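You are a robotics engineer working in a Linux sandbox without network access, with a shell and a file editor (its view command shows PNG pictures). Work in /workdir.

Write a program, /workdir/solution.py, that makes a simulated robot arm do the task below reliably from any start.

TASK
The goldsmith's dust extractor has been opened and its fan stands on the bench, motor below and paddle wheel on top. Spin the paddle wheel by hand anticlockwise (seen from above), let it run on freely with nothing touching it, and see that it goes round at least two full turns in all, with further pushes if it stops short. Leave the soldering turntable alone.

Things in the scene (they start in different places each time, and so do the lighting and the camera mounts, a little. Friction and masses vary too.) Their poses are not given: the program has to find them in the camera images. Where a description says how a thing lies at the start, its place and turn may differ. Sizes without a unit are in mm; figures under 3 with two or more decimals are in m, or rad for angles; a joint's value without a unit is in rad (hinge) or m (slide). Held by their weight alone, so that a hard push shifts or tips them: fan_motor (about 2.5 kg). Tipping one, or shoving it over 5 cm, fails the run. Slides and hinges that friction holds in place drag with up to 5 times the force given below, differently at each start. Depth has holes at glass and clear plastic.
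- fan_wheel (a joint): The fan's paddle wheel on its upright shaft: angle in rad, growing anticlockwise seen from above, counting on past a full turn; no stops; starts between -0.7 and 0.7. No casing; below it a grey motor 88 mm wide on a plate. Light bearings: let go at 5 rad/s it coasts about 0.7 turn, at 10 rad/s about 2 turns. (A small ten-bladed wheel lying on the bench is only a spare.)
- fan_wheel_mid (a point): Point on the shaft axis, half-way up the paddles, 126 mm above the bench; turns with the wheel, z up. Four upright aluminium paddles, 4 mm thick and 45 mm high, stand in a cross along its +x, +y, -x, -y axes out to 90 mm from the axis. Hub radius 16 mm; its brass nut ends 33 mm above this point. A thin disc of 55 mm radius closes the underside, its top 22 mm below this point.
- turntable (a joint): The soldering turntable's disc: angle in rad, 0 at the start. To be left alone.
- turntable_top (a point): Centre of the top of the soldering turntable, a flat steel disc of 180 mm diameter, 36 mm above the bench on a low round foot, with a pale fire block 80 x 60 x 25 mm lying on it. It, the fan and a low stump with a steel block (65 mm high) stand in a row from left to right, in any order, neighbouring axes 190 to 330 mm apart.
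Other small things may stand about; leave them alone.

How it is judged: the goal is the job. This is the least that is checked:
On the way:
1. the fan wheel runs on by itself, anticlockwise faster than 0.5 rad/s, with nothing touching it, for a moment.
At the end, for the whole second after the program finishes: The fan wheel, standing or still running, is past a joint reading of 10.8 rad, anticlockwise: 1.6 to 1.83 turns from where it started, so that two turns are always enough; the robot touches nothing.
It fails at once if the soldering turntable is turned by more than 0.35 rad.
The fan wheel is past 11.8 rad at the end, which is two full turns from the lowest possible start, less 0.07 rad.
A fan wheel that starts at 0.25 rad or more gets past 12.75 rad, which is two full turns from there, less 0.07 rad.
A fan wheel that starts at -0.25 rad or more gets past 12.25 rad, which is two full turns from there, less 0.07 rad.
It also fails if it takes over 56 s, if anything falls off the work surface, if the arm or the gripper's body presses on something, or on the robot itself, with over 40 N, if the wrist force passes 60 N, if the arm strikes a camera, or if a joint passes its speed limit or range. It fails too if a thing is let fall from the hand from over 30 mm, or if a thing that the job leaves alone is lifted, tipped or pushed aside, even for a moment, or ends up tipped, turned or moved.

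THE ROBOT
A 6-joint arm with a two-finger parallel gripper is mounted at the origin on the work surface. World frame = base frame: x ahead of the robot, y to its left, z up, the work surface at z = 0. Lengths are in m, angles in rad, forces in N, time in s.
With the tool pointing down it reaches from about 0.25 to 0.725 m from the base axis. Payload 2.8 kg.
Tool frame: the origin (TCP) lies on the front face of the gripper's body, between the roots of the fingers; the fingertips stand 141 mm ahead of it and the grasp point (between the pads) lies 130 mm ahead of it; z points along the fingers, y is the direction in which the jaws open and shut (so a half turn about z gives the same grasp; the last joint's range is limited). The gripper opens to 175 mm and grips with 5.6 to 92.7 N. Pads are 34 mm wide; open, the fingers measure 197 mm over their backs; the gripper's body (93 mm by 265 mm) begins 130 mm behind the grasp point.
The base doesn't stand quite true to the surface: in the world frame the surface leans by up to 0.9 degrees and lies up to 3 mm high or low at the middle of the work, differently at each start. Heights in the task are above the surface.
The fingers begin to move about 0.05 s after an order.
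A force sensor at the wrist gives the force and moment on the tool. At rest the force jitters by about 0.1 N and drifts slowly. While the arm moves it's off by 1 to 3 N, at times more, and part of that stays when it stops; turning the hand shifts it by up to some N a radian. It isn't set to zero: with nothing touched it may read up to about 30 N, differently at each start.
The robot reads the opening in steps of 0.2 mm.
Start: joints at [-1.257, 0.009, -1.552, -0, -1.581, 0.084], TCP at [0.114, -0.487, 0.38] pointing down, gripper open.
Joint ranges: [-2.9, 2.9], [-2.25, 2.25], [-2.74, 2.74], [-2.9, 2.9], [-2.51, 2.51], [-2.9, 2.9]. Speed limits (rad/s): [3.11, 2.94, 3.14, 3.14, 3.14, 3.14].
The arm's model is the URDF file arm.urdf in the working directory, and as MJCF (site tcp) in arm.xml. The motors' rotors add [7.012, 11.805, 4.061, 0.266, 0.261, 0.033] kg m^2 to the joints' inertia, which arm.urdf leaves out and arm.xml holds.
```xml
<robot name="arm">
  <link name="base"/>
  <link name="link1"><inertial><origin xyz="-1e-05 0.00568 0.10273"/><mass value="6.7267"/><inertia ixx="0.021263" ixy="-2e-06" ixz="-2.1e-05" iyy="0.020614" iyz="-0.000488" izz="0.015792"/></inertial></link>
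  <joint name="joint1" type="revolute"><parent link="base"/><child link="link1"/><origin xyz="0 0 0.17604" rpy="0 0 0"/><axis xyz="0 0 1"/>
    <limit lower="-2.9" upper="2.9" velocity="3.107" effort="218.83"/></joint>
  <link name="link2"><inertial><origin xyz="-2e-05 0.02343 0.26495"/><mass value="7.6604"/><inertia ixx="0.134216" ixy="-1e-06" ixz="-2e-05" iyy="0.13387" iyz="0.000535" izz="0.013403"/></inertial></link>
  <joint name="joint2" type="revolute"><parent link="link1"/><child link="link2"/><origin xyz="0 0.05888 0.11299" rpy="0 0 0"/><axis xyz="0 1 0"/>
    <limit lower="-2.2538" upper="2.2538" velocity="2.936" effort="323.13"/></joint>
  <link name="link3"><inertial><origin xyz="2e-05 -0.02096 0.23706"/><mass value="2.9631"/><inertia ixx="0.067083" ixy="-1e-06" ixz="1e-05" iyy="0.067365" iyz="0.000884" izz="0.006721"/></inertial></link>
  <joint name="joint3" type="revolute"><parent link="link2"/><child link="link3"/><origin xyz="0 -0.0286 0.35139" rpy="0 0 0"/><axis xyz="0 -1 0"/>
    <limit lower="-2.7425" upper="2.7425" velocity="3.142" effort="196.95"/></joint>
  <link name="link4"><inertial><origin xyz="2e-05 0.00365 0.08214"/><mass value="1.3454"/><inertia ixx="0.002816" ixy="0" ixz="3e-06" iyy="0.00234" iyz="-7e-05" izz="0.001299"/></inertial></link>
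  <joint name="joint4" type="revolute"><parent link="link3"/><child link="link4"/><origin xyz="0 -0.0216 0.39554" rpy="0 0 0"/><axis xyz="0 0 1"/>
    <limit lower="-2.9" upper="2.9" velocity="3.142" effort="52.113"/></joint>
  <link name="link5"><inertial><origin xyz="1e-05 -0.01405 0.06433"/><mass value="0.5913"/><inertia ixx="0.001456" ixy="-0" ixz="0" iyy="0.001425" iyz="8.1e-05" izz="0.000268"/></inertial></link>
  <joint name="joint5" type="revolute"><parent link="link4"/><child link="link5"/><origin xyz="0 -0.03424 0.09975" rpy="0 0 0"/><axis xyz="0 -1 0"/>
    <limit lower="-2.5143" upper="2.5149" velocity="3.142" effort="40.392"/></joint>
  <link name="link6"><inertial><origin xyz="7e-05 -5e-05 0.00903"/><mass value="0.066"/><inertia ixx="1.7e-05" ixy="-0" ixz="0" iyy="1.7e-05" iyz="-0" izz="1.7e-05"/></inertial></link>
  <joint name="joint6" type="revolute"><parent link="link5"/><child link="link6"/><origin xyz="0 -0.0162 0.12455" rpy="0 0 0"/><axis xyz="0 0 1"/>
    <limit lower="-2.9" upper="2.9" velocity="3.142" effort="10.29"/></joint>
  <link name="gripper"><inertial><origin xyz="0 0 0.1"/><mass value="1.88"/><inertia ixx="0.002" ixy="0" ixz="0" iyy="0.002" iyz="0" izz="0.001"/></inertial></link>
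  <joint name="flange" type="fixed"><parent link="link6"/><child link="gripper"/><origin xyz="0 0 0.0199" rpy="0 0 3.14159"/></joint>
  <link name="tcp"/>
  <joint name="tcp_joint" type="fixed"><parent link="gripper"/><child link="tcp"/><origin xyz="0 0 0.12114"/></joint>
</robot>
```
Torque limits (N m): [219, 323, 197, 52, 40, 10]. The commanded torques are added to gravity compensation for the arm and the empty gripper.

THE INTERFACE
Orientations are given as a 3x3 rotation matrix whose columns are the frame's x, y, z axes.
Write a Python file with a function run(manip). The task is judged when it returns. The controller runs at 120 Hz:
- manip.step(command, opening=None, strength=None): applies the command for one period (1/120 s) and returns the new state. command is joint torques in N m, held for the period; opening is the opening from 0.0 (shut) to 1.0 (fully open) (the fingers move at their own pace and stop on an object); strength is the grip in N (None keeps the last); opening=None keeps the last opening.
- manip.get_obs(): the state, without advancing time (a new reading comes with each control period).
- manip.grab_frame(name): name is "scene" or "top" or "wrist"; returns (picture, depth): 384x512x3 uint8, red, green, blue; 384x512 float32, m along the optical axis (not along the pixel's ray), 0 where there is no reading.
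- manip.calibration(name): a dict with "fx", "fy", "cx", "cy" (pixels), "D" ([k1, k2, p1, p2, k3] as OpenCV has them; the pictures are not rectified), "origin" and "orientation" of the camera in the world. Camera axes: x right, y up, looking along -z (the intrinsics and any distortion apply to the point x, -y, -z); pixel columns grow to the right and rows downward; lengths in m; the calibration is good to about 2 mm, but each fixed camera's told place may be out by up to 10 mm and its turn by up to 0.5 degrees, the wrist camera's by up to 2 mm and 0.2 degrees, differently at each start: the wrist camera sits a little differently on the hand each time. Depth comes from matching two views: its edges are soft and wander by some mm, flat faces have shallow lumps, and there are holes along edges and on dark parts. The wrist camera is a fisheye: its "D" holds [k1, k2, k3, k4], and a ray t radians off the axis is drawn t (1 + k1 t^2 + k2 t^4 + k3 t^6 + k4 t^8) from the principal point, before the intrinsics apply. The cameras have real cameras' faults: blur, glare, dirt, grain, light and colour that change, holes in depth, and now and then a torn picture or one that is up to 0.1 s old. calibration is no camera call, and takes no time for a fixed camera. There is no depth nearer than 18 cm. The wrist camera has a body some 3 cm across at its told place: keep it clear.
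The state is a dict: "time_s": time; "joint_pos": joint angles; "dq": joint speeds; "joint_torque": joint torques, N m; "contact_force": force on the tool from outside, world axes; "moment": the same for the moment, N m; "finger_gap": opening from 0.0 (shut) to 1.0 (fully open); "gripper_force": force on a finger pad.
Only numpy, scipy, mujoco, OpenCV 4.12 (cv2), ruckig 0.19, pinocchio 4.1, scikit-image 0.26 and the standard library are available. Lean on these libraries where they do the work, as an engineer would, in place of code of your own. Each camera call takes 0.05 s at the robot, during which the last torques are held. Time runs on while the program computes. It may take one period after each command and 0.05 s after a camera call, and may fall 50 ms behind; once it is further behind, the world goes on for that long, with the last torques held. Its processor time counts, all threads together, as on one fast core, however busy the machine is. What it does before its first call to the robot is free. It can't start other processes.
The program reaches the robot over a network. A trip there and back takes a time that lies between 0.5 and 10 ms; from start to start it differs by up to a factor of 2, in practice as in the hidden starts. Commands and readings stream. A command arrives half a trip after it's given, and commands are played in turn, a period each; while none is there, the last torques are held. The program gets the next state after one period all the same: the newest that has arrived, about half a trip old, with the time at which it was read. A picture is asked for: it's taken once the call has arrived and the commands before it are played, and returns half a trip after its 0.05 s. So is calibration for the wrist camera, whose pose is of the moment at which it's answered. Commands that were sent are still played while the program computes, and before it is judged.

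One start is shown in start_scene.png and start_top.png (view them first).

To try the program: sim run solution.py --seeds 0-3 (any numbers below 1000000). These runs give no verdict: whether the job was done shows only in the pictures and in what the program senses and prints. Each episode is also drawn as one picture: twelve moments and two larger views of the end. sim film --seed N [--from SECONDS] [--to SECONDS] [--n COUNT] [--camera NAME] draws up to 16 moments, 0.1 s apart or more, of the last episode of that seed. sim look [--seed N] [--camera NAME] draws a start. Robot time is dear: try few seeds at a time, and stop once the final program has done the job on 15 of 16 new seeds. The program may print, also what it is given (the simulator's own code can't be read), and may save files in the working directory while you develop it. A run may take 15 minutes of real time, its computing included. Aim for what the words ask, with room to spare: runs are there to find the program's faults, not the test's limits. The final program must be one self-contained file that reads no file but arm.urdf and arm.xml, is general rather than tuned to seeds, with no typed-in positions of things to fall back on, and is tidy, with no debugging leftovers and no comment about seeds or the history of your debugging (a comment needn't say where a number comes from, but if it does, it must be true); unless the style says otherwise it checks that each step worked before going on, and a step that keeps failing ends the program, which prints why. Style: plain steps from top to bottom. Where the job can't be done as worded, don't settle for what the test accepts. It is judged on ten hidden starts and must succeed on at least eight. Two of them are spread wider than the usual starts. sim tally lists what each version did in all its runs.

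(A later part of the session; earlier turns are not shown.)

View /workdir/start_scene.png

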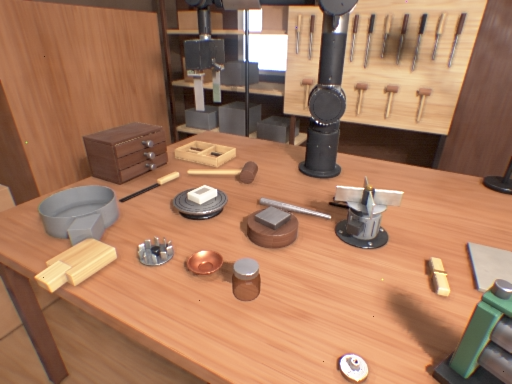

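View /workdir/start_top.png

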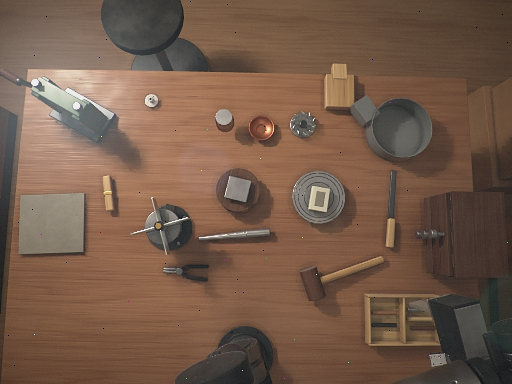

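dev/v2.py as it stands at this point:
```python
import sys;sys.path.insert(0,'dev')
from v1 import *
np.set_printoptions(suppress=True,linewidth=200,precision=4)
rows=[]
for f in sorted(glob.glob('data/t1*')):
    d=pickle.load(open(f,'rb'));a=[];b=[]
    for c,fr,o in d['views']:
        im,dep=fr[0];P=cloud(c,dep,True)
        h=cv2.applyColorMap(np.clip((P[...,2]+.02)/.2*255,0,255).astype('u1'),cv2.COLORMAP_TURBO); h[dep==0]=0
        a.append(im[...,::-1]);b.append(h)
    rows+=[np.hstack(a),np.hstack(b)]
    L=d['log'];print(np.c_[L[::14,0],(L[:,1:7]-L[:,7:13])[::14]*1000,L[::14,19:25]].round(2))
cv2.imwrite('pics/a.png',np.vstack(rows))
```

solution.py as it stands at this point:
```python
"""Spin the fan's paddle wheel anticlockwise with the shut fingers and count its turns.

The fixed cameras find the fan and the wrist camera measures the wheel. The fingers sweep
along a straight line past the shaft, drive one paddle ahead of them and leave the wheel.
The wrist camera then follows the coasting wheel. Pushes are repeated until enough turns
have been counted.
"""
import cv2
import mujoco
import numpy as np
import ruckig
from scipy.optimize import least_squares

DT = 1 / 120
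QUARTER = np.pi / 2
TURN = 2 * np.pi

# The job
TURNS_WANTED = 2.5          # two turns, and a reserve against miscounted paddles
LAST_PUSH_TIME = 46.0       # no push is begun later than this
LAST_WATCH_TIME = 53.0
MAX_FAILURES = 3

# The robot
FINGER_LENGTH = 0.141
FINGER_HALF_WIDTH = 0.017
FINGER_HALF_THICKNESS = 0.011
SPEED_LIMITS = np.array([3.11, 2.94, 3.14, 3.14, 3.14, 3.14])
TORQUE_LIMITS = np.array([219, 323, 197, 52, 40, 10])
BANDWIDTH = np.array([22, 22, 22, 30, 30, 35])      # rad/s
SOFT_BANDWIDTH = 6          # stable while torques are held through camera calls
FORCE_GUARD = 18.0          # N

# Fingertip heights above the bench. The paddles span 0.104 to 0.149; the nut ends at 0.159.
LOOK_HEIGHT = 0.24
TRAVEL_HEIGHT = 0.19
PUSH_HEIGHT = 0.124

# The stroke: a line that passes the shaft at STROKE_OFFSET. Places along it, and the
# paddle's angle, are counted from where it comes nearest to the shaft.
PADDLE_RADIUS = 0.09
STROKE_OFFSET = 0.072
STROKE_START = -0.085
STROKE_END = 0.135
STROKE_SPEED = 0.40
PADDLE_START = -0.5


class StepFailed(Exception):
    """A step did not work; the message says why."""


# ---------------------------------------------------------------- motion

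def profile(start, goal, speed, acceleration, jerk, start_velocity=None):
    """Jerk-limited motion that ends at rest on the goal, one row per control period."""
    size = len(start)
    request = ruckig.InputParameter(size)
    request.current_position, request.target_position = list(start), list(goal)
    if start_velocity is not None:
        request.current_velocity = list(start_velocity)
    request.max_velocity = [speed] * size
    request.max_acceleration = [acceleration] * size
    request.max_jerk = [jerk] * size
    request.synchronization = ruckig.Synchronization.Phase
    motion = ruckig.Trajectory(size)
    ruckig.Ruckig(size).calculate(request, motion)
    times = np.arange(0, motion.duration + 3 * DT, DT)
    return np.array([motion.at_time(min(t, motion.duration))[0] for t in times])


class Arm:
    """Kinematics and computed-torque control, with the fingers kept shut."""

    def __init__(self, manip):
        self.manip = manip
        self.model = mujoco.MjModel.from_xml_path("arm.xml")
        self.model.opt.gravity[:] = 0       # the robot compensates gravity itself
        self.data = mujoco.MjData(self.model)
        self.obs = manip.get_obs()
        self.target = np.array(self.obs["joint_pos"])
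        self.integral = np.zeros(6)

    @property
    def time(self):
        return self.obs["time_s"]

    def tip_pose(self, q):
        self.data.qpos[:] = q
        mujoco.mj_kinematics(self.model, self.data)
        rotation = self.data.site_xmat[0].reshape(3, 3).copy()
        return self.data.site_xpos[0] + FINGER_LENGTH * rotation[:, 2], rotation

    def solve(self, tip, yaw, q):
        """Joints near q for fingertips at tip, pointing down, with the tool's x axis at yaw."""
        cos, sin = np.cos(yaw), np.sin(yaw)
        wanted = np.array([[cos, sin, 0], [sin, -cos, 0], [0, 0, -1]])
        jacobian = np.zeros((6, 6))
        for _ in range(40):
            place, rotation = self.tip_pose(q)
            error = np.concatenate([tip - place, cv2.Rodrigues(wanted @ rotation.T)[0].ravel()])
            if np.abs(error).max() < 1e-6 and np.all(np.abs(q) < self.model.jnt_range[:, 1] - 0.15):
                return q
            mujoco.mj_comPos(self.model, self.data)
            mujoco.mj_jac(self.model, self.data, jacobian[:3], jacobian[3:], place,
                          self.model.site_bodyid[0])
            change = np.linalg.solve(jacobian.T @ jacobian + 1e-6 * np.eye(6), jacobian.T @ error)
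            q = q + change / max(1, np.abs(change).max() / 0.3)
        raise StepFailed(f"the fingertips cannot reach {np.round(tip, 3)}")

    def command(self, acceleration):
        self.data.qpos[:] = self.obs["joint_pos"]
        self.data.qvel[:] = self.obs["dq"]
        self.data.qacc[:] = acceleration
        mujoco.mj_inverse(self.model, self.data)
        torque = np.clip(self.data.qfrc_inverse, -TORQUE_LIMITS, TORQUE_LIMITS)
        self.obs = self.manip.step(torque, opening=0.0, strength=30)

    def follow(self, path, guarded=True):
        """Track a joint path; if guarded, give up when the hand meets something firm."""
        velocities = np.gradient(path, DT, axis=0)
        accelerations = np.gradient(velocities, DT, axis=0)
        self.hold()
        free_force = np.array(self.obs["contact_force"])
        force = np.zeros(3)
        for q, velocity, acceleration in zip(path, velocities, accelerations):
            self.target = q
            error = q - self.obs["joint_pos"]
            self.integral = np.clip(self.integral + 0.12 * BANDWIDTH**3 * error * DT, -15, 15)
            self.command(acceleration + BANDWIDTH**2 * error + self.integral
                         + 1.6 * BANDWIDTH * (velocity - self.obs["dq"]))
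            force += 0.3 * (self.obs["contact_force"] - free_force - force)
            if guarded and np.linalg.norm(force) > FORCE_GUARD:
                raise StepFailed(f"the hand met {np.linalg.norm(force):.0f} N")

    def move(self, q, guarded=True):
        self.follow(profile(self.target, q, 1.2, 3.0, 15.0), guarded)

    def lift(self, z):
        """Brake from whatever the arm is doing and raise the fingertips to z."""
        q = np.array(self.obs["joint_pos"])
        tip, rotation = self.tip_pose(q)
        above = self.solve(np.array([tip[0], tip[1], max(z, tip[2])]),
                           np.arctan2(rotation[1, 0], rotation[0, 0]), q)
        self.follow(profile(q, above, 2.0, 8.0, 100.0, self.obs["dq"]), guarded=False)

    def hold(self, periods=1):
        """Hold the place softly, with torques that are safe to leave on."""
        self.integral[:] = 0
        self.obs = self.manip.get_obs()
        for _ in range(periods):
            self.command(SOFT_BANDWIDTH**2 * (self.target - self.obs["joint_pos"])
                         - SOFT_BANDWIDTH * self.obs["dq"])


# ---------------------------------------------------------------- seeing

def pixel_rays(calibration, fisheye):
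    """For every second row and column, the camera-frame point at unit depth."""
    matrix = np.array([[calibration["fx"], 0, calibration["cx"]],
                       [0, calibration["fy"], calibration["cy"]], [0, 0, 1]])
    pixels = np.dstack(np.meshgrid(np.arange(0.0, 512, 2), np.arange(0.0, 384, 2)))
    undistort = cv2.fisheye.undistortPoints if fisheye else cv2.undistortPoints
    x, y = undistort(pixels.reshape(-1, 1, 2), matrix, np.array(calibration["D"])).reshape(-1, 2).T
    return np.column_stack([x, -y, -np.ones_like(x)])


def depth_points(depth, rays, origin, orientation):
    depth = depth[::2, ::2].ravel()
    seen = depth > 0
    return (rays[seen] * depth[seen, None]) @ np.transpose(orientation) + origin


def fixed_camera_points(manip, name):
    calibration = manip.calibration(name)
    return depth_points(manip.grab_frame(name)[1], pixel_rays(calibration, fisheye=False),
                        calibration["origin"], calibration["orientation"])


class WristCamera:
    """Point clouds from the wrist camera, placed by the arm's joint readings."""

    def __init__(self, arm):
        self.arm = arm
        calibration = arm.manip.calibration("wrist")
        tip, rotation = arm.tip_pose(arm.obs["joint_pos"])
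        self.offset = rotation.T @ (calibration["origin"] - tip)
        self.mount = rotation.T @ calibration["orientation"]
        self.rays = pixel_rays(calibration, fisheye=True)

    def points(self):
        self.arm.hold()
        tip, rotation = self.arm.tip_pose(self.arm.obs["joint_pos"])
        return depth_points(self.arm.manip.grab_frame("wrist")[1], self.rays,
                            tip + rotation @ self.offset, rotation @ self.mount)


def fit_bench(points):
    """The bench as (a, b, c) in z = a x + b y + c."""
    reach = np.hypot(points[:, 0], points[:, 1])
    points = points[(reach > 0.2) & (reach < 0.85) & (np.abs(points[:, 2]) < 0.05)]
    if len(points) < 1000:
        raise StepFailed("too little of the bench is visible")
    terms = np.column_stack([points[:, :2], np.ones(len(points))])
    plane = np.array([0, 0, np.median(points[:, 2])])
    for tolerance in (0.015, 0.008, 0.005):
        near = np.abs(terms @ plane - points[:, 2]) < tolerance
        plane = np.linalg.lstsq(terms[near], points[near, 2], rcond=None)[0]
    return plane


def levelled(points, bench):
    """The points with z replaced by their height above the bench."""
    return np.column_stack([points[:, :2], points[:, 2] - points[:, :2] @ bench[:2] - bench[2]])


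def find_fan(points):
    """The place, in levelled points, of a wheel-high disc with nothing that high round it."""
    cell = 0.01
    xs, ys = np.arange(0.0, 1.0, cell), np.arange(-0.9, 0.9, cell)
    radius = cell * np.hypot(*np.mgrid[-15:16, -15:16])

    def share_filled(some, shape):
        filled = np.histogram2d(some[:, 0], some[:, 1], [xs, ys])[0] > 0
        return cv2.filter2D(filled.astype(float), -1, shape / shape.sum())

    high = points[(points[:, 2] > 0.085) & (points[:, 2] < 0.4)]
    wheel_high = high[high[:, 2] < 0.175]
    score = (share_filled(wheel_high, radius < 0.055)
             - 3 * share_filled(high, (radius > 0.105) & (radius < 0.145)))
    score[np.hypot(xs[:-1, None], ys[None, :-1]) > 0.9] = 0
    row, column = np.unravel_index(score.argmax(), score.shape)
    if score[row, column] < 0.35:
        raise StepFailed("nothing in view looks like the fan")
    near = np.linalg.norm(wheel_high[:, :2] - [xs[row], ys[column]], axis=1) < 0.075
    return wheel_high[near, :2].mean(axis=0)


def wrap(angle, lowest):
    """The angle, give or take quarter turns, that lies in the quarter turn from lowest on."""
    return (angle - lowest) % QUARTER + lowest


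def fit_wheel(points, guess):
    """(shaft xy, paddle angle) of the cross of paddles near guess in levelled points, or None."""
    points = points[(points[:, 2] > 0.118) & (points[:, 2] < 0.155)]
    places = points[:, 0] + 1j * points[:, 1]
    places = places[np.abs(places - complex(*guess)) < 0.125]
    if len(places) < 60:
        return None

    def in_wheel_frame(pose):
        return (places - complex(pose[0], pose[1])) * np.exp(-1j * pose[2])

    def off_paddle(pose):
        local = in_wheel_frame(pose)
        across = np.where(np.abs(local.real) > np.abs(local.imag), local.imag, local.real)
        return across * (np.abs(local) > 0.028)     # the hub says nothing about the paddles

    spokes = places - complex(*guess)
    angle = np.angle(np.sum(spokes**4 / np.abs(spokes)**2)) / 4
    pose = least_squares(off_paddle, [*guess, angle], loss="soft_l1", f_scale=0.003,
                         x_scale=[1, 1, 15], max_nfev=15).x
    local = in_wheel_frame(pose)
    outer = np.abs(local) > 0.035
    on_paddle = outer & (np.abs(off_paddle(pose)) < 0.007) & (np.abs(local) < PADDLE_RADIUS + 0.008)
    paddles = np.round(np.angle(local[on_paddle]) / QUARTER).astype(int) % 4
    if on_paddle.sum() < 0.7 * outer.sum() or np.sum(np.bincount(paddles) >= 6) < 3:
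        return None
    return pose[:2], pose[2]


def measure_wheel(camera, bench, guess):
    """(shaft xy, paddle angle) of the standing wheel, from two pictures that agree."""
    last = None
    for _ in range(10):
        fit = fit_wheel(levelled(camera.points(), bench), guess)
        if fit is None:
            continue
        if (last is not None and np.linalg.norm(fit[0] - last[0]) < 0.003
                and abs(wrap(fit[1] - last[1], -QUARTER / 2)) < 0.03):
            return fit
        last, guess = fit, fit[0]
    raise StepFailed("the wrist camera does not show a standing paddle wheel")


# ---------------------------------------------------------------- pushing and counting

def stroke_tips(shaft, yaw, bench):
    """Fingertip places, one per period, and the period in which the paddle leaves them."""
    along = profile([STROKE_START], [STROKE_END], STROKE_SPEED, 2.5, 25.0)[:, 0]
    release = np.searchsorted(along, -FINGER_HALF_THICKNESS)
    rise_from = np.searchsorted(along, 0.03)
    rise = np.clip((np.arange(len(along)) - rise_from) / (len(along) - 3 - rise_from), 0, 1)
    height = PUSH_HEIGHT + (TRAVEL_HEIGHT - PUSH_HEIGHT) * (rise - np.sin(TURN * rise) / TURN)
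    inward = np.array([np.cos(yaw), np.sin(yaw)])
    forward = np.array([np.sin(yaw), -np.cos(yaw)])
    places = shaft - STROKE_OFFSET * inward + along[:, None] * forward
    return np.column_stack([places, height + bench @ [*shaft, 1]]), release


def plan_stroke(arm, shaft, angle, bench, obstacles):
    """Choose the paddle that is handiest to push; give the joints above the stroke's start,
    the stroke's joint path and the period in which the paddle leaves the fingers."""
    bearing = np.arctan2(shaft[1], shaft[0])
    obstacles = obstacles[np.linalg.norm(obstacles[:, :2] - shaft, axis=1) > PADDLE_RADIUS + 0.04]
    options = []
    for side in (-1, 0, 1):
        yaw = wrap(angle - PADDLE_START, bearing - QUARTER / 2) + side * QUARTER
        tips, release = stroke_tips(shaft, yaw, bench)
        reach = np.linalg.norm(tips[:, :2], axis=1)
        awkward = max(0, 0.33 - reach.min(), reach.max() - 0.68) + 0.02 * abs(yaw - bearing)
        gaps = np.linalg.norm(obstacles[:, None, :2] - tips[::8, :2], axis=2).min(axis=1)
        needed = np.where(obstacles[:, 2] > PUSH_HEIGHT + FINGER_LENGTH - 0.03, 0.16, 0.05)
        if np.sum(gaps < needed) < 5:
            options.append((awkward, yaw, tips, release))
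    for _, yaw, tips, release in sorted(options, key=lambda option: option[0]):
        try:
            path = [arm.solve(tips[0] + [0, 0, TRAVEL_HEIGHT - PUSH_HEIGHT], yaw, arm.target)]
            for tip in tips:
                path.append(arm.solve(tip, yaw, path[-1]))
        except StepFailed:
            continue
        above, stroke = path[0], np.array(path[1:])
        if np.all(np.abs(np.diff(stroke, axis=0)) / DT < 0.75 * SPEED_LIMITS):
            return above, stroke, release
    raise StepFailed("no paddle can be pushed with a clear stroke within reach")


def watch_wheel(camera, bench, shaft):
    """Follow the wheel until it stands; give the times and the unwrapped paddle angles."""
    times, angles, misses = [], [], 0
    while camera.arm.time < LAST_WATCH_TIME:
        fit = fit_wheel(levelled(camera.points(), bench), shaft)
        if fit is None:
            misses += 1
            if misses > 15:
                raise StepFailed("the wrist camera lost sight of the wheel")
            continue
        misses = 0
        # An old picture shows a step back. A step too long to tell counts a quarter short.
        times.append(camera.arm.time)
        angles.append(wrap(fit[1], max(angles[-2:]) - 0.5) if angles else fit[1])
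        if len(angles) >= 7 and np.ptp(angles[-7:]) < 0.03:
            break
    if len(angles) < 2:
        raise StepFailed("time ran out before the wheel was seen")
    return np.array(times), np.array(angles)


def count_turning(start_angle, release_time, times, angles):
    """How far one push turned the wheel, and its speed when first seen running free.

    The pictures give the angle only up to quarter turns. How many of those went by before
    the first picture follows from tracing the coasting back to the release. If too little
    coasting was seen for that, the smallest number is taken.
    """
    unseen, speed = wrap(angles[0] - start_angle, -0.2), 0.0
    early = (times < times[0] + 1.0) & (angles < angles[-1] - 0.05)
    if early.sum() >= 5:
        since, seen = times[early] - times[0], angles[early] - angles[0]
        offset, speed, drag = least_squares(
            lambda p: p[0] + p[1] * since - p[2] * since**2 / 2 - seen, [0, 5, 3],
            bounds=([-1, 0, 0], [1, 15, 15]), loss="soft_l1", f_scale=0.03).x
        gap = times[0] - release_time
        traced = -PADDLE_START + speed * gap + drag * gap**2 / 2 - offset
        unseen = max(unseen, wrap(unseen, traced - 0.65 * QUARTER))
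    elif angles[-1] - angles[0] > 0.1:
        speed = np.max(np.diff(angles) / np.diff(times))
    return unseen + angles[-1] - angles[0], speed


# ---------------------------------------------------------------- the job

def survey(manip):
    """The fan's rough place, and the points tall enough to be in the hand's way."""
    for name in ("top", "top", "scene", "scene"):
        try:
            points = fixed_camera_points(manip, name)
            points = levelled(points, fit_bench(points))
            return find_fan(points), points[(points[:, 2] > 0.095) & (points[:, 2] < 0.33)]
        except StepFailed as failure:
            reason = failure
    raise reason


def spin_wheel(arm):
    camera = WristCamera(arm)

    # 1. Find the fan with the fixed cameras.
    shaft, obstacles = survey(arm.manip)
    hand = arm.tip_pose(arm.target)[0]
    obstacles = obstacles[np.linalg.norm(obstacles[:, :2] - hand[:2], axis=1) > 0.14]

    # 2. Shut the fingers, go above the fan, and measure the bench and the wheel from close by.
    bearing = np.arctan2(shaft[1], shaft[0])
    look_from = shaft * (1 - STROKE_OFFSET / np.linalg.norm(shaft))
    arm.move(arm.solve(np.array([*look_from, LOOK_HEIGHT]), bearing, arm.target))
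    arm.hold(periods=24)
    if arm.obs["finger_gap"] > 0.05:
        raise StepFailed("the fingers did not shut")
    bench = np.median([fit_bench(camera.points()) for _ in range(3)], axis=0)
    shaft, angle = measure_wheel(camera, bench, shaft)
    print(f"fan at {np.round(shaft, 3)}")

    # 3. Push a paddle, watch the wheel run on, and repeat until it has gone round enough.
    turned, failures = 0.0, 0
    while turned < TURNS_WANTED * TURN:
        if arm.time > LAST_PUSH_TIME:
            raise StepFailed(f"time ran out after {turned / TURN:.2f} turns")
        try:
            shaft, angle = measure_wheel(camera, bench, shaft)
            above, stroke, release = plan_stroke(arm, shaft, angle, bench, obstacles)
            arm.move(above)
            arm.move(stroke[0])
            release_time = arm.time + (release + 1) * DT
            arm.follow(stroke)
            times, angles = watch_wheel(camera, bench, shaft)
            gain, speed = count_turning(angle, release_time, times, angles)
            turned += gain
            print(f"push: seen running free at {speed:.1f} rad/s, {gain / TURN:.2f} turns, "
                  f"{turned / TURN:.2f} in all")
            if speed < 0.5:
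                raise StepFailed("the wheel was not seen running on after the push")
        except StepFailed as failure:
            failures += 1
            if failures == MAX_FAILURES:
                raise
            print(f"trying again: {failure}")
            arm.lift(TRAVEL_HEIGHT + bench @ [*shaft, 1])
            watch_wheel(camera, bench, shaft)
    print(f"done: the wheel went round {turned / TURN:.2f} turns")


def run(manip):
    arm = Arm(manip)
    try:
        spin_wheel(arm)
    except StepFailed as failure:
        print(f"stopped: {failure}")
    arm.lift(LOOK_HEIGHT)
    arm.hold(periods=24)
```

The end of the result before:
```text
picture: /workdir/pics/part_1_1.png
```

```bash
cd /workdir; python - <<'E'
s=open('solution.py').read()
def rep(a,b):
    global s
    assert s.count(a)==1,a
    s=s.replace(a,b)
rep("FORCE_GUARD = 18.0          # N\n","NEAR_GUARD = 18.0           # N at which a move beside the wheel is given up\nTRAVEL_GUARD = 35.0         # the same in the open, where turning the hand shifts the reading\n")
rep('''path, guarded=True):
        """Track a joint path; if guarded, give up when the hand meets something firm."""''','''path, guard):
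        """Track a joint path; give up if the force on the hand changes by more than guard."""''')
rep("if guarded and np.linalg.norm(force) > FORCE_GUARD:","if np.linalg.norm(force) > guard:")
rep('''q, guarded=True):
        self.follow(profile(self.target, q, 1.2, 3.0, 15.0), guarded)''','''q, guard):
        self.follow(profile(self.target, q, 1.2, 3.0, 15.0), guard)''')
rep('''self.obs["dq"]), guarded=False)''','''self.obs["dq"]), guard=np.inf)''')
rep('''    spokes = places - complex(*guess)
    angle = np.angle(np.sum(spokes**4 / np.abs(spokes)**2)) / 4
    pose = least_squares(off_paddle, [*guess, angle], loss="soft_l1", f_scale=0.003,
                         x_scale=[1, 1, 15], max_nfev=15).x
''','''    middle = places.mean()
    angle = np.angle(np.sum((places - middle)**4)) / 4
    pose = least_squares(off_paddle, [middle.real, middle.imag, angle], loss="soft_l1",
                         f_scale=0.003, x_scale=[1, 1, 15], max_nfev=20).x
''')
a=s.index("def measure_wheel");b=s.index("# ------",a)
s=s[:a]+'''def measure_wheel(camera, bench, guess):
    """(shaft xy, paddle angle) of the wheel, once five pictures show it standing."""
    shafts, angles = [], []
    deadline = min(camera.arm.time + 6.0, LAST_WATCH_TIME)
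    while camera.arm.time < deadline:
        fit = fit_wheel(levelled(camera.points(), bench), guess)
        if fit is None:
            continue
        shafts.append(fit[0])
        angles.append(wrap(fit[1], angles[-1] - QUARTER / 2) if angles else fit[1])
        guess = np.median(shafts[-5:], axis=0)
        if len(angles) >= 5 and np.ptp(angles[-5:]) < 0.03:
            return guess, np.median(angles[-5:])
    raise StepFailed("the wrist camera does not show a standing paddle wheel")


'''+s[b:]
rep('''def spin_wheel(arm):''','''def go_and_look(arm, shaft):
    """Bring the wrist camera above the shaft and let the arm settle."""
    place = shaft * (1 - STROKE_OFFSET / np.linalg.norm(shaft))
    bearing = np.arctan2(shaft[1], shaft[0])
    arm.move(arm.solve(np.array([*place, LOOK_HEIGHT]), bearing, arm.target), TRAVEL_GUARD)
    arm.hold(periods=24)


def spin_wheel(arm):''')
rep('''measure the bench and the wheel from close by.
    bearing = np.arctan2(shaft[1], shaft[0])
    look_from = shaft * (1 - STROKE_OFFSET / np.linalg.norm(shaft))
    arm.move(arm.solve(np.array([*look_from, LOOK_HEIGHT]), bearing, arm.target))
    arm.hold(periods=24)
''','''measure the bench from close by.
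    go_and_look(arm, shaft)
''')
rep('''    shaft, angle = measure_wheel(camera, bench, shaft)
    print(f"fan at {np.round(shaft, 3)}")
''','')
rep("# 3. Push a paddle, watch the wheel run on, and repeat until it has gone round enough.","# 3. Measure the wheel, push a paddle and watch it run on, until it has gone round enough.")
rep("arm.move(above)","arm.move(above, TRAVEL_GUARD)")
rep("arm.move(stroke[0])","arm.move(stroke[0], NEAR_GUARD)")
rep("arm.follow(stroke)","arm.follow(stroke, NEAR_GUARD)")
rep('''            arm.lift(TRAVEL_HEIGHT + bench @ [*shaft, 1])
            watch_wheel(camera, bench, shaft)
''','''            arm.lift(TRAVEL_HEIGHT)
            go_and_look(arm, shaft)
''')
rep('''    arm.lift(LOOK_HEIGHT)
''','''        arm.lift(TRAVEL_HEIGHT)
''')
open('solution.py','w').write(s)
E
cat > dev/off2.py <<'E'
import sys;sys.path.insert(0,'.')
import solution as S
from solution import *
import pickle,glob
rng=np.random.default_rng(0)
F=[x for f in glob.glob('data/run*') for x in pickle.load(open(f,'rb'))['fit'] if x[1] is not None]
for off in (0,.02,.04,.06):
    bad=none=0
    for t,r,p in F:
        a=rng.uniform(0,7);w=fit_wheel(p.astype(float),r[0]+off*np.array([np.cos(a),np.sin(a)]))
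        if w is None: none+=1
        elif np.linalg.norm(w[0]-r[0])>.004 or abs(wrap(w[1]-r[1],-.78))>.03: bad+=1
    print(off,len(F),'none',none,'bad',bad)
# counter on synthetic coasting, with stale and lost pictures
class A: time=0
class C:
    arm=A()
    def points(s): s.arm.time+=.0583+(rng.random()<.12)*.0083; return None
S.levelled=lambda p,b:p
for k in (.3,.6,1,2,3,5):
    E=[];G=[]
    for n in range(150):
        w0=rng.uniform(6.5,8.5);a0=rng.uniform(-1,1);ts=np.arange(0,15,.002);c,v=1.2*k,.45*k
        w=np.maximum((w0+c/v)*np.exp(-v*ts)-c/v,0);th=a0+.5+np.cumsum(w)*.002
        cam=C();cam.arm.time=.47
        S.fit_wheel=lambda p,g:None if rng.random()<.05 else (g,wrap(np.interp(cam.arm.time-(rng.random()<.12)*rng.uniform(0,.1),ts,th)+rng.normal()*.004,-.78))
        t,a=watch_wheel(cam,None,None);g,sp=count_turning(a0,0,t,a);E.append(round((g-th[-1]+a0)/QUARTER));G.append(sp)
    print(k,'true turns',round((th[-1]-a0)/TURN,2),dict(zip(*[x.tolist() for x in np.unique(E,return_counts=True)])),'speed<.5',np.mean(np.array(G)<.5))
E
python dev/off2.py
```

```text
0 196 none 0 bad 0
0.02 196 none 0 bad 0
0.04 196 none 0 bad 0
0.06 196 none 0 bad 0
0.3 true turns 4.35 {-2: 2, -1: 2, 0: 146} speed<.5 0.0
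0.6 true turns 2.16 {-2: 1, -1: 1, 0: 148} speed<.5 0.0
1 true turns 1.32 {-1: 1, 0: 148, 1: 1} speed<.5 0.0
2 true turns 0.8 {-1: 36, 0: 114} speed<.5 0.0
3 true turns 0.56 {-2: 2, -1: 69, 0: 69, 1: 10} speed<.5 0.0
5 true turns 0.36 {-1: 150} speed<.5 1.0
```

```bash
cd /workdir; cat solution.py > dev/trip.py; cat >> dev/trip.py <<'E'

_follow=Arm.follow;_n=[0]
def follow(self,path,guard):
    if guard==NEAR_GUARD:
        _n[0]+=1
        if _n[0]==2:
            _follow(self,path[:34],guard); raise StepFailed('forced trip')
    _follow(self,path,guard)
Arm.follow=follow
E
sim run dev/trip.py --seeds 5; sim run solution.py --seeds 100-103
```

```text
seed 5: ran (21.04 s)
  peaks (forces smoothed over 0.04 s; joint_speed as a share of its limit): {'wrist_N': 8.14, 'joint_speed': 0.39}
  printed:
    trying again: forced trip
    push: seen running free at 6.3 rad/s, 2.05 turns, 2.05 in all
    push: seen running free at 5.9 rad/s, 1.90 turns, 3.95 in all
    done: the wheel went round 3.95 turns
seed 5 drawn, picture: /workdir/pics/film_9_5.png
1 run
seed 100: ran (15.97 s)
  peaks (forces smoothed over 0.04 s; joint_speed as a share of its limit): {'wrist_N': 7.83, 'joint_speed': 0.42}
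  printed:
    push: seen running free at 5.6 rad/s, 1.63 turns, 1.63 in all
    push: seen running free at 5.9 rad/s, 1.77 turns, 3.41 in all
    done: the wheel went round 3.41 turns
seed 101: ran (16.4 s)
  peaks (forces smoothed over 0.04 s; joint_speed as a share of its limit): {'wrist_N': 6.6, 'joint_speed': 0.43}
  printed:
    push: seen running free at 5.9 rad/s, 1.91 turns, 1.91 in all
    push: seen running free at 5.9 rad/s, 1.89 turns, 3.79 in all
    done: the wheel went round 3.79 turns
seed 102: ran (16.03 s)
  peaks (forces smoothed over 0.04 s; joint_speed as a share of its limit): {'wrist_N': 8.44, 'joint_speed': 0.4}
  printed:
    push: seen running free at 5.9 rad/s, 1.89 turns, 1.89 in all
    push: seen running free at 5.9 rad/s, 1.91 turns, 3.80 in all
    done: the wheel went round 3.80 turns
seed 103: ran (14.37 s)
  peaks (forces smoothed over 0.04 s; joint_speed as a share of its limit): {'wrist_N': 8.36, 'joint_speed': 0.48}
  printed:
    push: seen running free at 5.6 rad/s, 1.61 turns, 1.61 in all
    push: seen running free at 5.6 rad/s, 1.62 turns, 3.23 in all
    done: the wheel went round 3.23 turns
seed 100 drawn, picture: /workdir/pics/film_13_100.png
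seed 101 drawn, picture: /workdir/pics/film_13_101.png
seed 102 drawn, picture: /workdir/pics/film_13_102.png
seed 103 drawn, picture: /workdir/pics/film_13_103.png
4 run
```

```bash
cd /workdir; sim run solution.py --seeds 104-109
```

View /workdir/pics/film_13_103.png

```text
seed 104: ran (16.04 s)
  peaks (forces smoothed over 0.04 s; joint_speed as a share of its limit): {'wrist_N': 7.55, 'joint_speed': 0.52}
  printed:
    push: seen running free at 5.6 rad/s, 1.60 turns, 1.60 in all
    push: seen running free at 5.6 rad/s, 1.61 turns, 3.21 in all
    done: the wheel went round 3.21 turns
seed 105: ran (14.91 s)
  peaks (forces smoothed over 0.04 s; joint_speed as a share of its limit): {'wrist_N': 7.03, 'joint_speed': 0.49}
  printed:
    push: seen running free at 5.3 rad/s, 1.46 turns, 1.46 in all
    push: seen running free at 5.2 rad/s, 1.41 turns, 2.86 in all
    done: the wheel went round 2.86 turns
seed 106: ran (14.63 s)
  peaks (forces smoothed over 0.04 s; joint_speed as a share of its limit): {'wrist_N': 7.63, 'joint_speed': 0.39}
  printed:
    push: seen running free at 5.3 rad/s, 1.45 turns, 1.45 in all
    push: seen running free at 5.7 rad/s, 1.58 turns, 3.03 in all
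    done: the wheel went round 3.03 turns
seed 107: ran (16.03 s)
  peaks (forces smoothed over 0.04 s; joint_speed as a share of its limit): {'wrist_N': 7.54, 'joint_speed': 0.39}
  printed:
    push: seen running free at 6.0 rad/s, 1.82 turns, 1.82 in all
    push: seen running free at 5.9 rad/s, 1.83 turns, 3.65 in all
    done: the wheel went round 3.65 turns
seed 108: ran (16.84 s)
  peaks (forces smoothed over 0.04 s; joint_speed as a share of its limit): {'wrist_N': 8.28, 'joint_speed': 0.45}
  printed:
    push: seen running free at 5.9 rad/s, 1.95 turns, 1.95 in all
    push: seen running free at 5.9 rad/s, 1.96 turns, 3.92 in all
    done: the wheel went round 3.92 turns
seed 109: ran (15.94 s)
  peaks (forces smoothed over 0.04 s; joint_speed as a share of its limit): {'wrist_N': 7.93, 'joint_speed': 0.39}
  printed:
    push: seen running free at 5.9 rad/s, 1.85 turns, 1.85 in all
    push: seen running free at 5.7 rad/s, 1.77 turns, 3.62 in all
    done: the wheel went round 3.62 turns
seed 104 drawn, picture: /workdir/pics/film_19_104.png
seed 105 drawn, picture: /workdir/pics/film_19_105.png
seed 106 drawn, picture: /workdir/pics/film_19_106.png
seed 107 drawn, picture: /workdir/pics/film_19_107.png
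seed 108 drawn, picture: /workdir/pics/film_19_108.png
seed 109 drawn, picture: /workdir/pics/film_19_109.png
6 run
```

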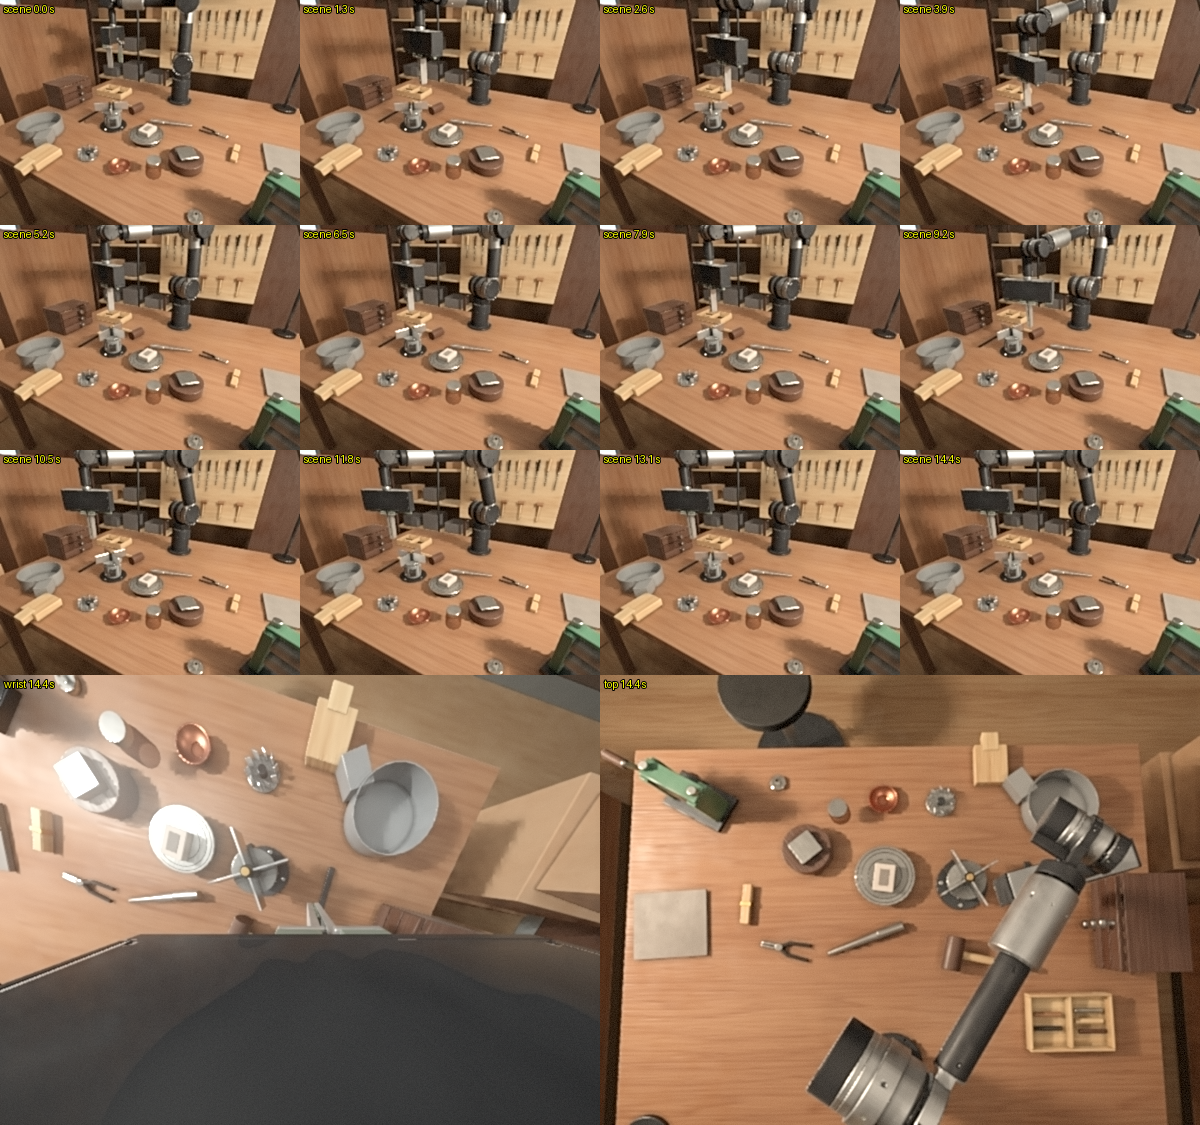

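```bash
cd /workdir; sim run solution.py --seeds 110-115; sim tally solution.py; python - <<'E'
import cv2,glob,numpy as np
T=[]
for s in range(100,116):
    im=cv2.imread(glob.glob(f'pics/film_*_{s}.png')[0]);a=im[60:225,0:300];b=im[510:675,900:1200]
    T.append(np.hstack([a,b]))
cv2.imwrite('pics/a.png',cv2.resize(np.vstack([np.hstack(T[i:i+2]) for i in range(0,16,2)]),None,fx=1.5,fy=1.5,interpolation=cv2.INTER_CUBIC))
E
sed -n '/^# -* the job/,$p' solution.py
```

View /workdir/pics/a.png

```text
seed 110: ran (15.99 s)
  peaks (forces smoothed over 0.04 s; joint_speed as a share of its limit): {'wrist_N': 7.23, 'joint_speed': 0.53}
  printed:
    push: seen running free at 5.8 rad/s, 1.70 turns, 1.70 in all
    push: seen running free at 5.9 rad/s, 1.75 turns, 3.46 in all
    done: the wheel went round 3.46 turns
seed 111: ran (17.05 s)
  peaks (forces smoothed over 0.04 s; joint_speed as a share of its limit): {'wrist_N': 7.6, 'joint_speed': 0.49}
  printed:
    push: seen running free at 5.8 rad/s, 1.88 turns, 1.88 in all
    push: seen running free at 6.0 rad/s, 1.95 turns, 3.83 in all
    done: the wheel went round 3.83 turns
seed 112: ran (14.52 s)
  peaks (forces smoothed over 0.04 s; joint_speed as a share of its limit): {'wrist_N': 7.14, 'joint_speed': 0.53}
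  printed:
    push: seen running free at 5.2 rad/s, 1.33 turns, 1.33 in all
    push: seen running free at 5.1 rad/s, 1.31 turns, 2.64 in all
    done: the wheel went round 2.64 turns
seed 113: ran (13.97 s)
  peaks (forces smoothed over 0.04 s; joint_speed as a share of its limit): {'wrist_N': 6.52, 'joint_speed': 0.39}
  printed:
    push: seen running free at 5.5 rad/s, 1.51 turns, 1.51 in all
    push: seen running free at 5.6 rad/s, 1.54 turns, 3.05 in all
    done: the wheel went round 3.05 turns
seed 114: ran (15.64 s)
  peaks (forces smoothed over 0.04 s; joint_speed as a share of its limit): {'wrist_N': 8.24, 'joint_speed': 0.39}
  printed:
    push: seen running free at 6.0 rad/s, 1.98 turns, 1.98 in all
    push: seen running free at 6.0 rad/s, 1.97 turns, 3.95 in all
    done: the wheel went round 3.95 turns
seed 115: ran (15.03 s)
  peaks (forces smoothed over 0.04 s; joint_speed as a share of its limit): {'wrist_N': 7.87, 'joint_speed': 0.47}
  printed:
    push: seen running free at 5.9 rad/s, 1.68 turns, 1.68 in all
    push: seen running free at 5.8 rad/s, 1.66 turns, 3.34 in all
    done: the wheel went round 3.34 turns
seed 110 drawn, picture: /workdir/pics/film_25_110.png
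seed 111 drawn, picture: /workdir/pics/film_25_111.png
seed 112 drawn, picture: /workdir/pics/film_25_112.png
seed 113 drawn, picture: /workdir/pics/film_25_113.png
seed 114 drawn, picture: /workdir/pics/film_25_114.png
seed 115 drawn, picture: /workdir/pics/film_25_115.png
6 run
version 1, dev/grab.py: 4 runs, on seeds 0-3; peak wrist force 0 N, highest fall 0 mm, largest shift of a thing to be left alone 5 mm
version 2, dev/t1.py: 2 runs, on seeds 2-3; peak wrist force 5 N, highest fall 0 mm, largest shift of a thing to be left alone 5 mm
version 3, dev/w.py: 2 runs, on seeds 0-1; peak wrist force 7 N, highest fall 0 mm, largest shift of a thing to be left alone 4 mm
version 4, dev/trip.py: 1 runs, on seeds 5; peak wrist force 8 N, highest fall 0 mm, largest shift of a thing to be left alone 5 mm
version 5, solution.py as it stands: 16 runs, on seeds 100-115; peak wrist force 8 N, highest fall 0 mm, largest shift of a thing to be left alone 5 mm
# ---------------------------------------------------------------- the job

def survey(manip):
    """The fan's rough place, and the points tall enough to be in the hand's way."""
    for name in ("top", "top", "scene", "scene"):
        try:
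            points = fixed_camera_points(manip, name)
            points = levelled(points, fit_bench(points))
            return find_fan(points), points[(points[:, 2] > 0.095) & (points[:, 2] < 0.33)]
        except StepFailed as failure:
            reason = failure
    raise reason


def go_and_look(arm, shaft):
    """Bring the wrist camera above the shaft and let the arm settle."""
    place = shaft * (1 - STROKE_OFFSET / np.linalg.norm(shaft))
    bearing = np.arctan2(shaft[1], shaft[0])
    arm.move(arm.solve(np.array([*place, LOOK_HEIGHT]), bearing, arm.target), TRAVEL_GUARD)
    arm.hold(periods=24)


def spin_wheel(arm):
    camera = WristCamera(arm)

    # 1. Find the fan with the fixed cameras.
    shaft, obstacles = survey(arm.manip)
    hand = arm.tip_pose(arm.target)[0]
    obstacles = obstacles[np.linalg.norm(obstacles[:, :2] - hand[:2], axis=1) > 0.14]

    # 2. Shut the fingers, go above the fan, and measure the bench from close by.
    go_and_look(arm, shaft)
    if arm.obs["finger_gap"] > 0.05:
        raise StepFailed("the fingers did not shut")
    bench = np.median([fit_bench(camera.points()) for _ in range(3)], axis=0)

    # 3. Measure the wheel, push a paddle and watch it run on, until it has gone round enough.
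    turned, failures = 0.0, 0
    while turned < TURNS_WANTED * TURN:
        if arm.time > LAST_PUSH_TIME:
            raise StepFailed(f"time ran out after {turned / TURN:.2f} turns")
        try:
            shaft, angle = measure_wheel(camera, bench, shaft)
            above, stroke, release = plan_stroke(arm, shaft, angle, bench, obstacles)
            arm.move(above, TRAVEL_GUARD)
            arm.move(stroke[0], NEAR_GUARD)
            release_time = arm.time + (release + 1) * DT
            arm.follow(stroke, NEAR_GUARD)
            times, angles = watch_wheel(camera, bench, shaft)
            gain, speed = count_turning(angle, release_time, times, angles)
            turned += gain
            print(f"push: seen running free at {speed:.1f} rad/s, {gain / TURN:.2f} turns, "
                  f"{turned / TURN:.2f} in all")
            if speed < 0.5:
                raise StepFailed("the wheel was not seen running on after the push")
        except StepFailed as failure:
            failures += 1
            if failures == MAX_FAILURES:
                raise
            print(f"trying again: {failure}")
            arm.lift(TRAVEL_HEIGHT)
            go_and_look(arm, shaft)
    print(f"done: the wheel went round {turned / TURN:.2f} turns")


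def run(manip):
    arm = Arm(manip)
    try:
        spin_wheel(arm)
    except StepFailed as failure:
        print(f"stopped: {failure}")
        arm.lift(TRAVEL_HEIGHT)
    arm.hold(periods=24)
```

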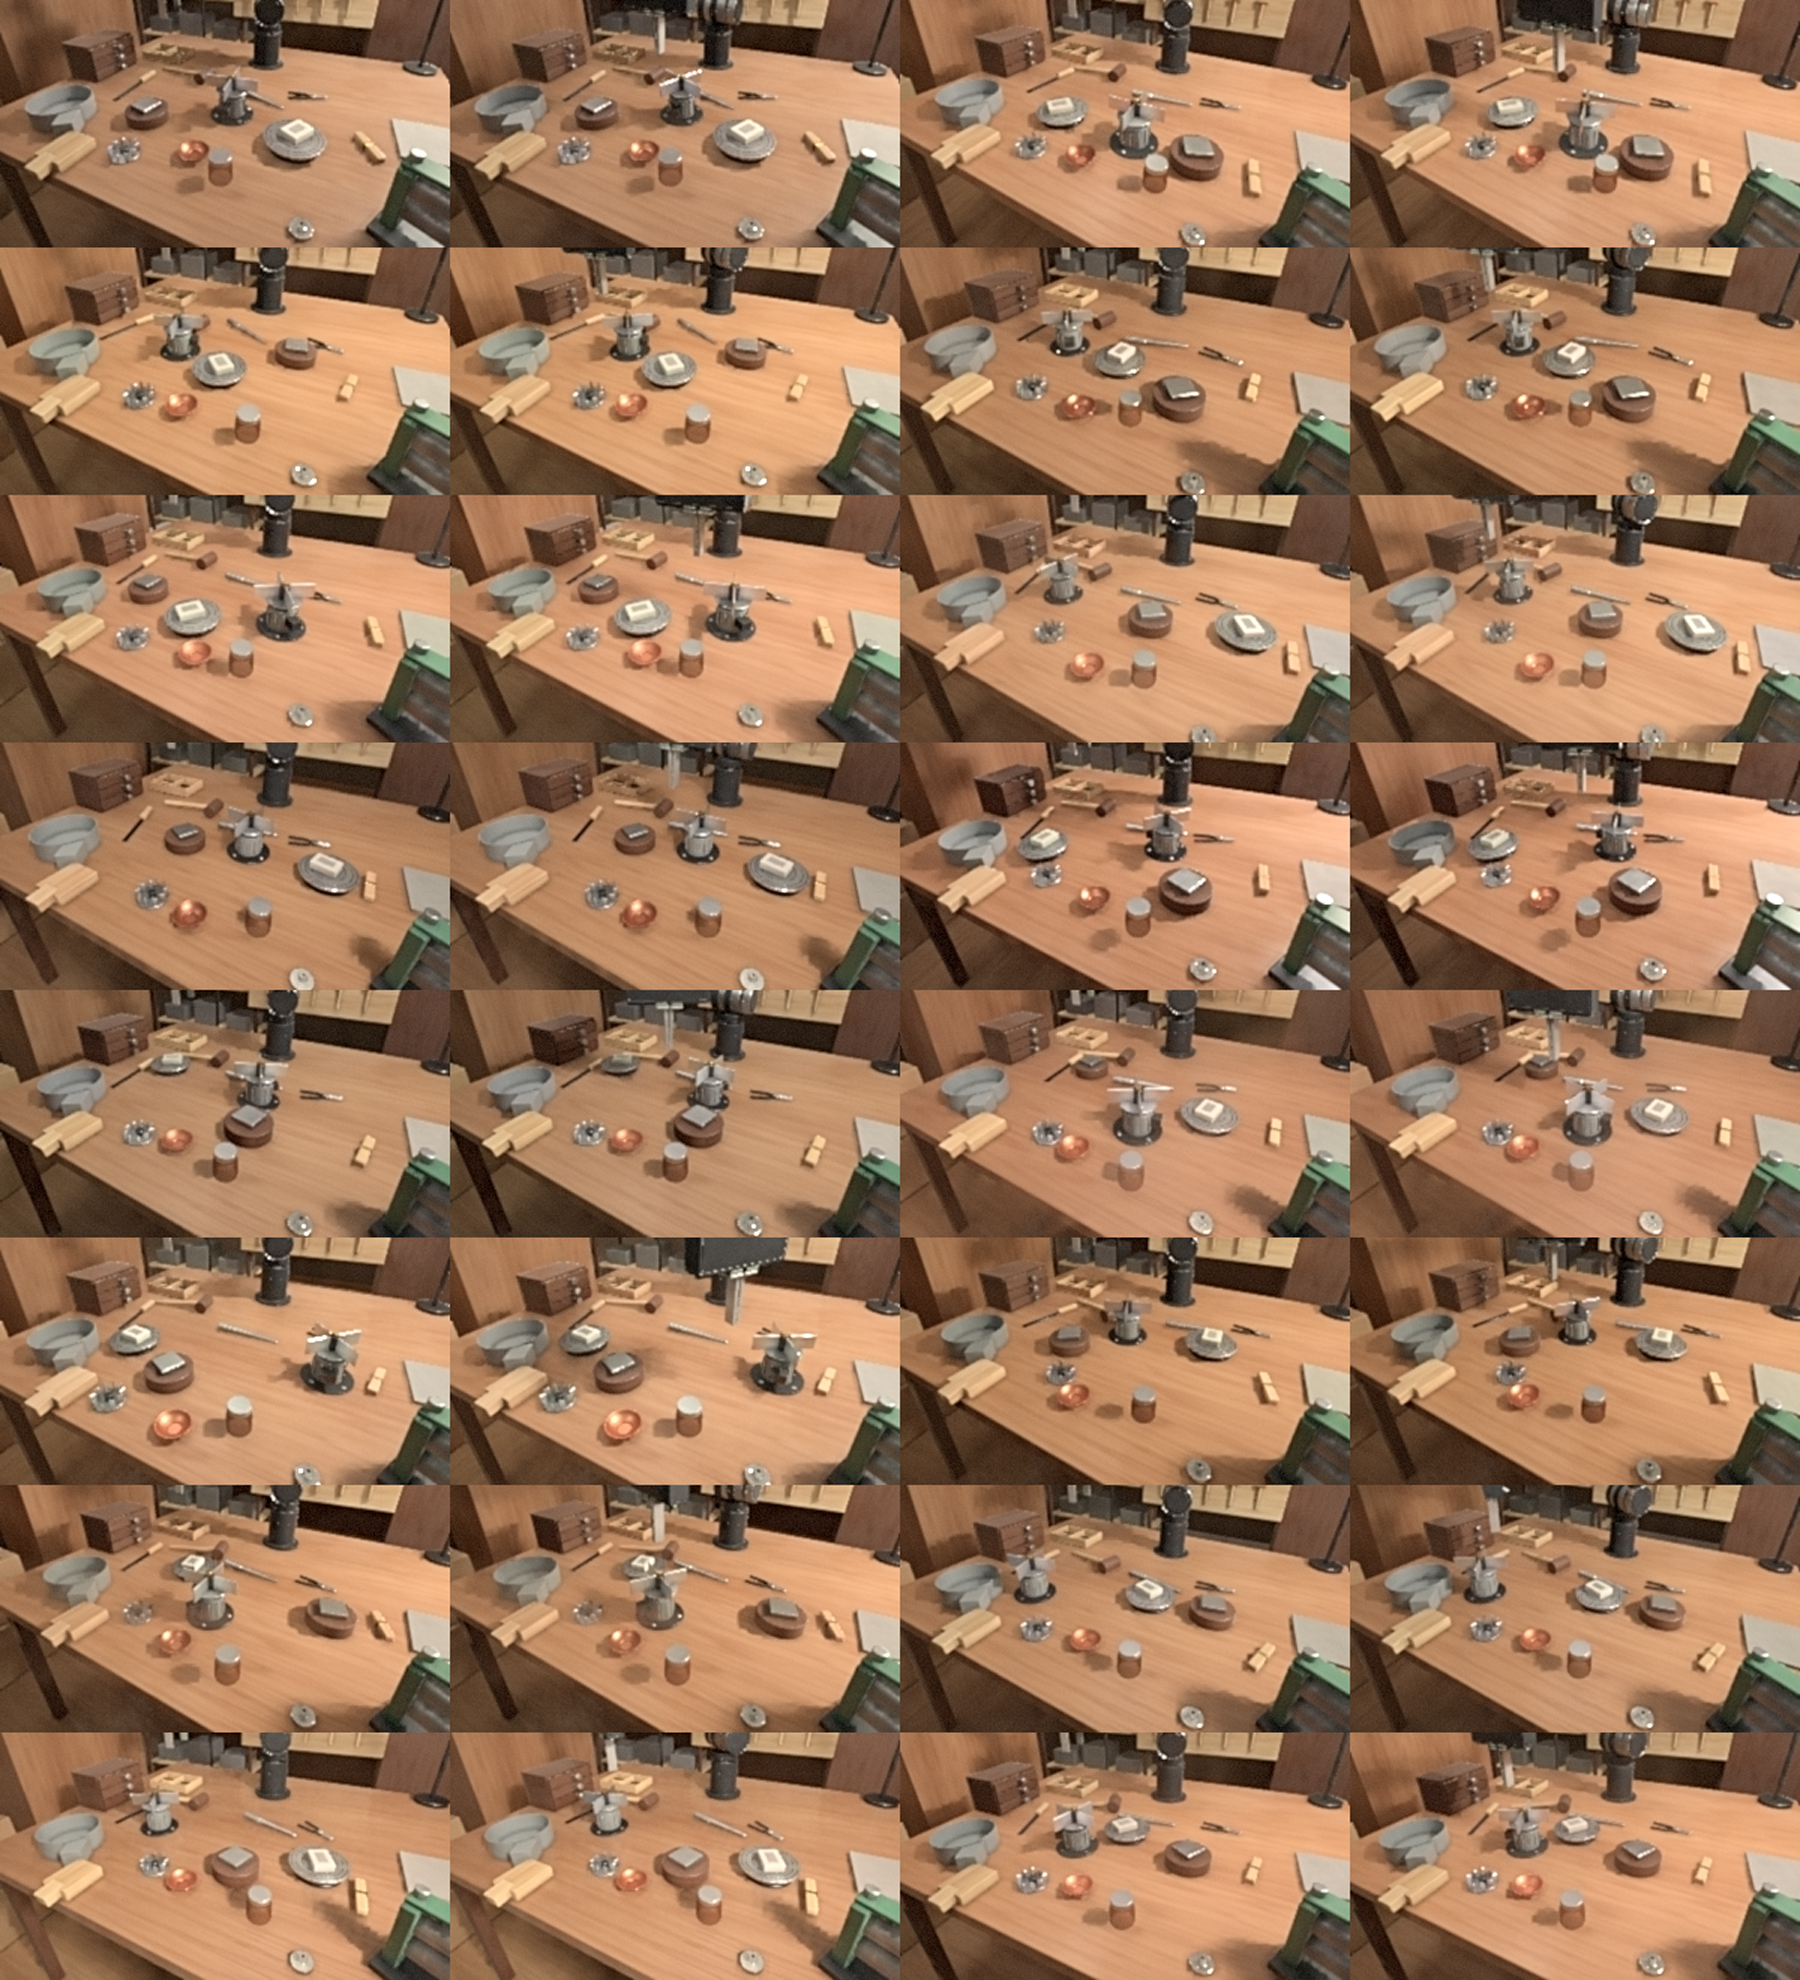

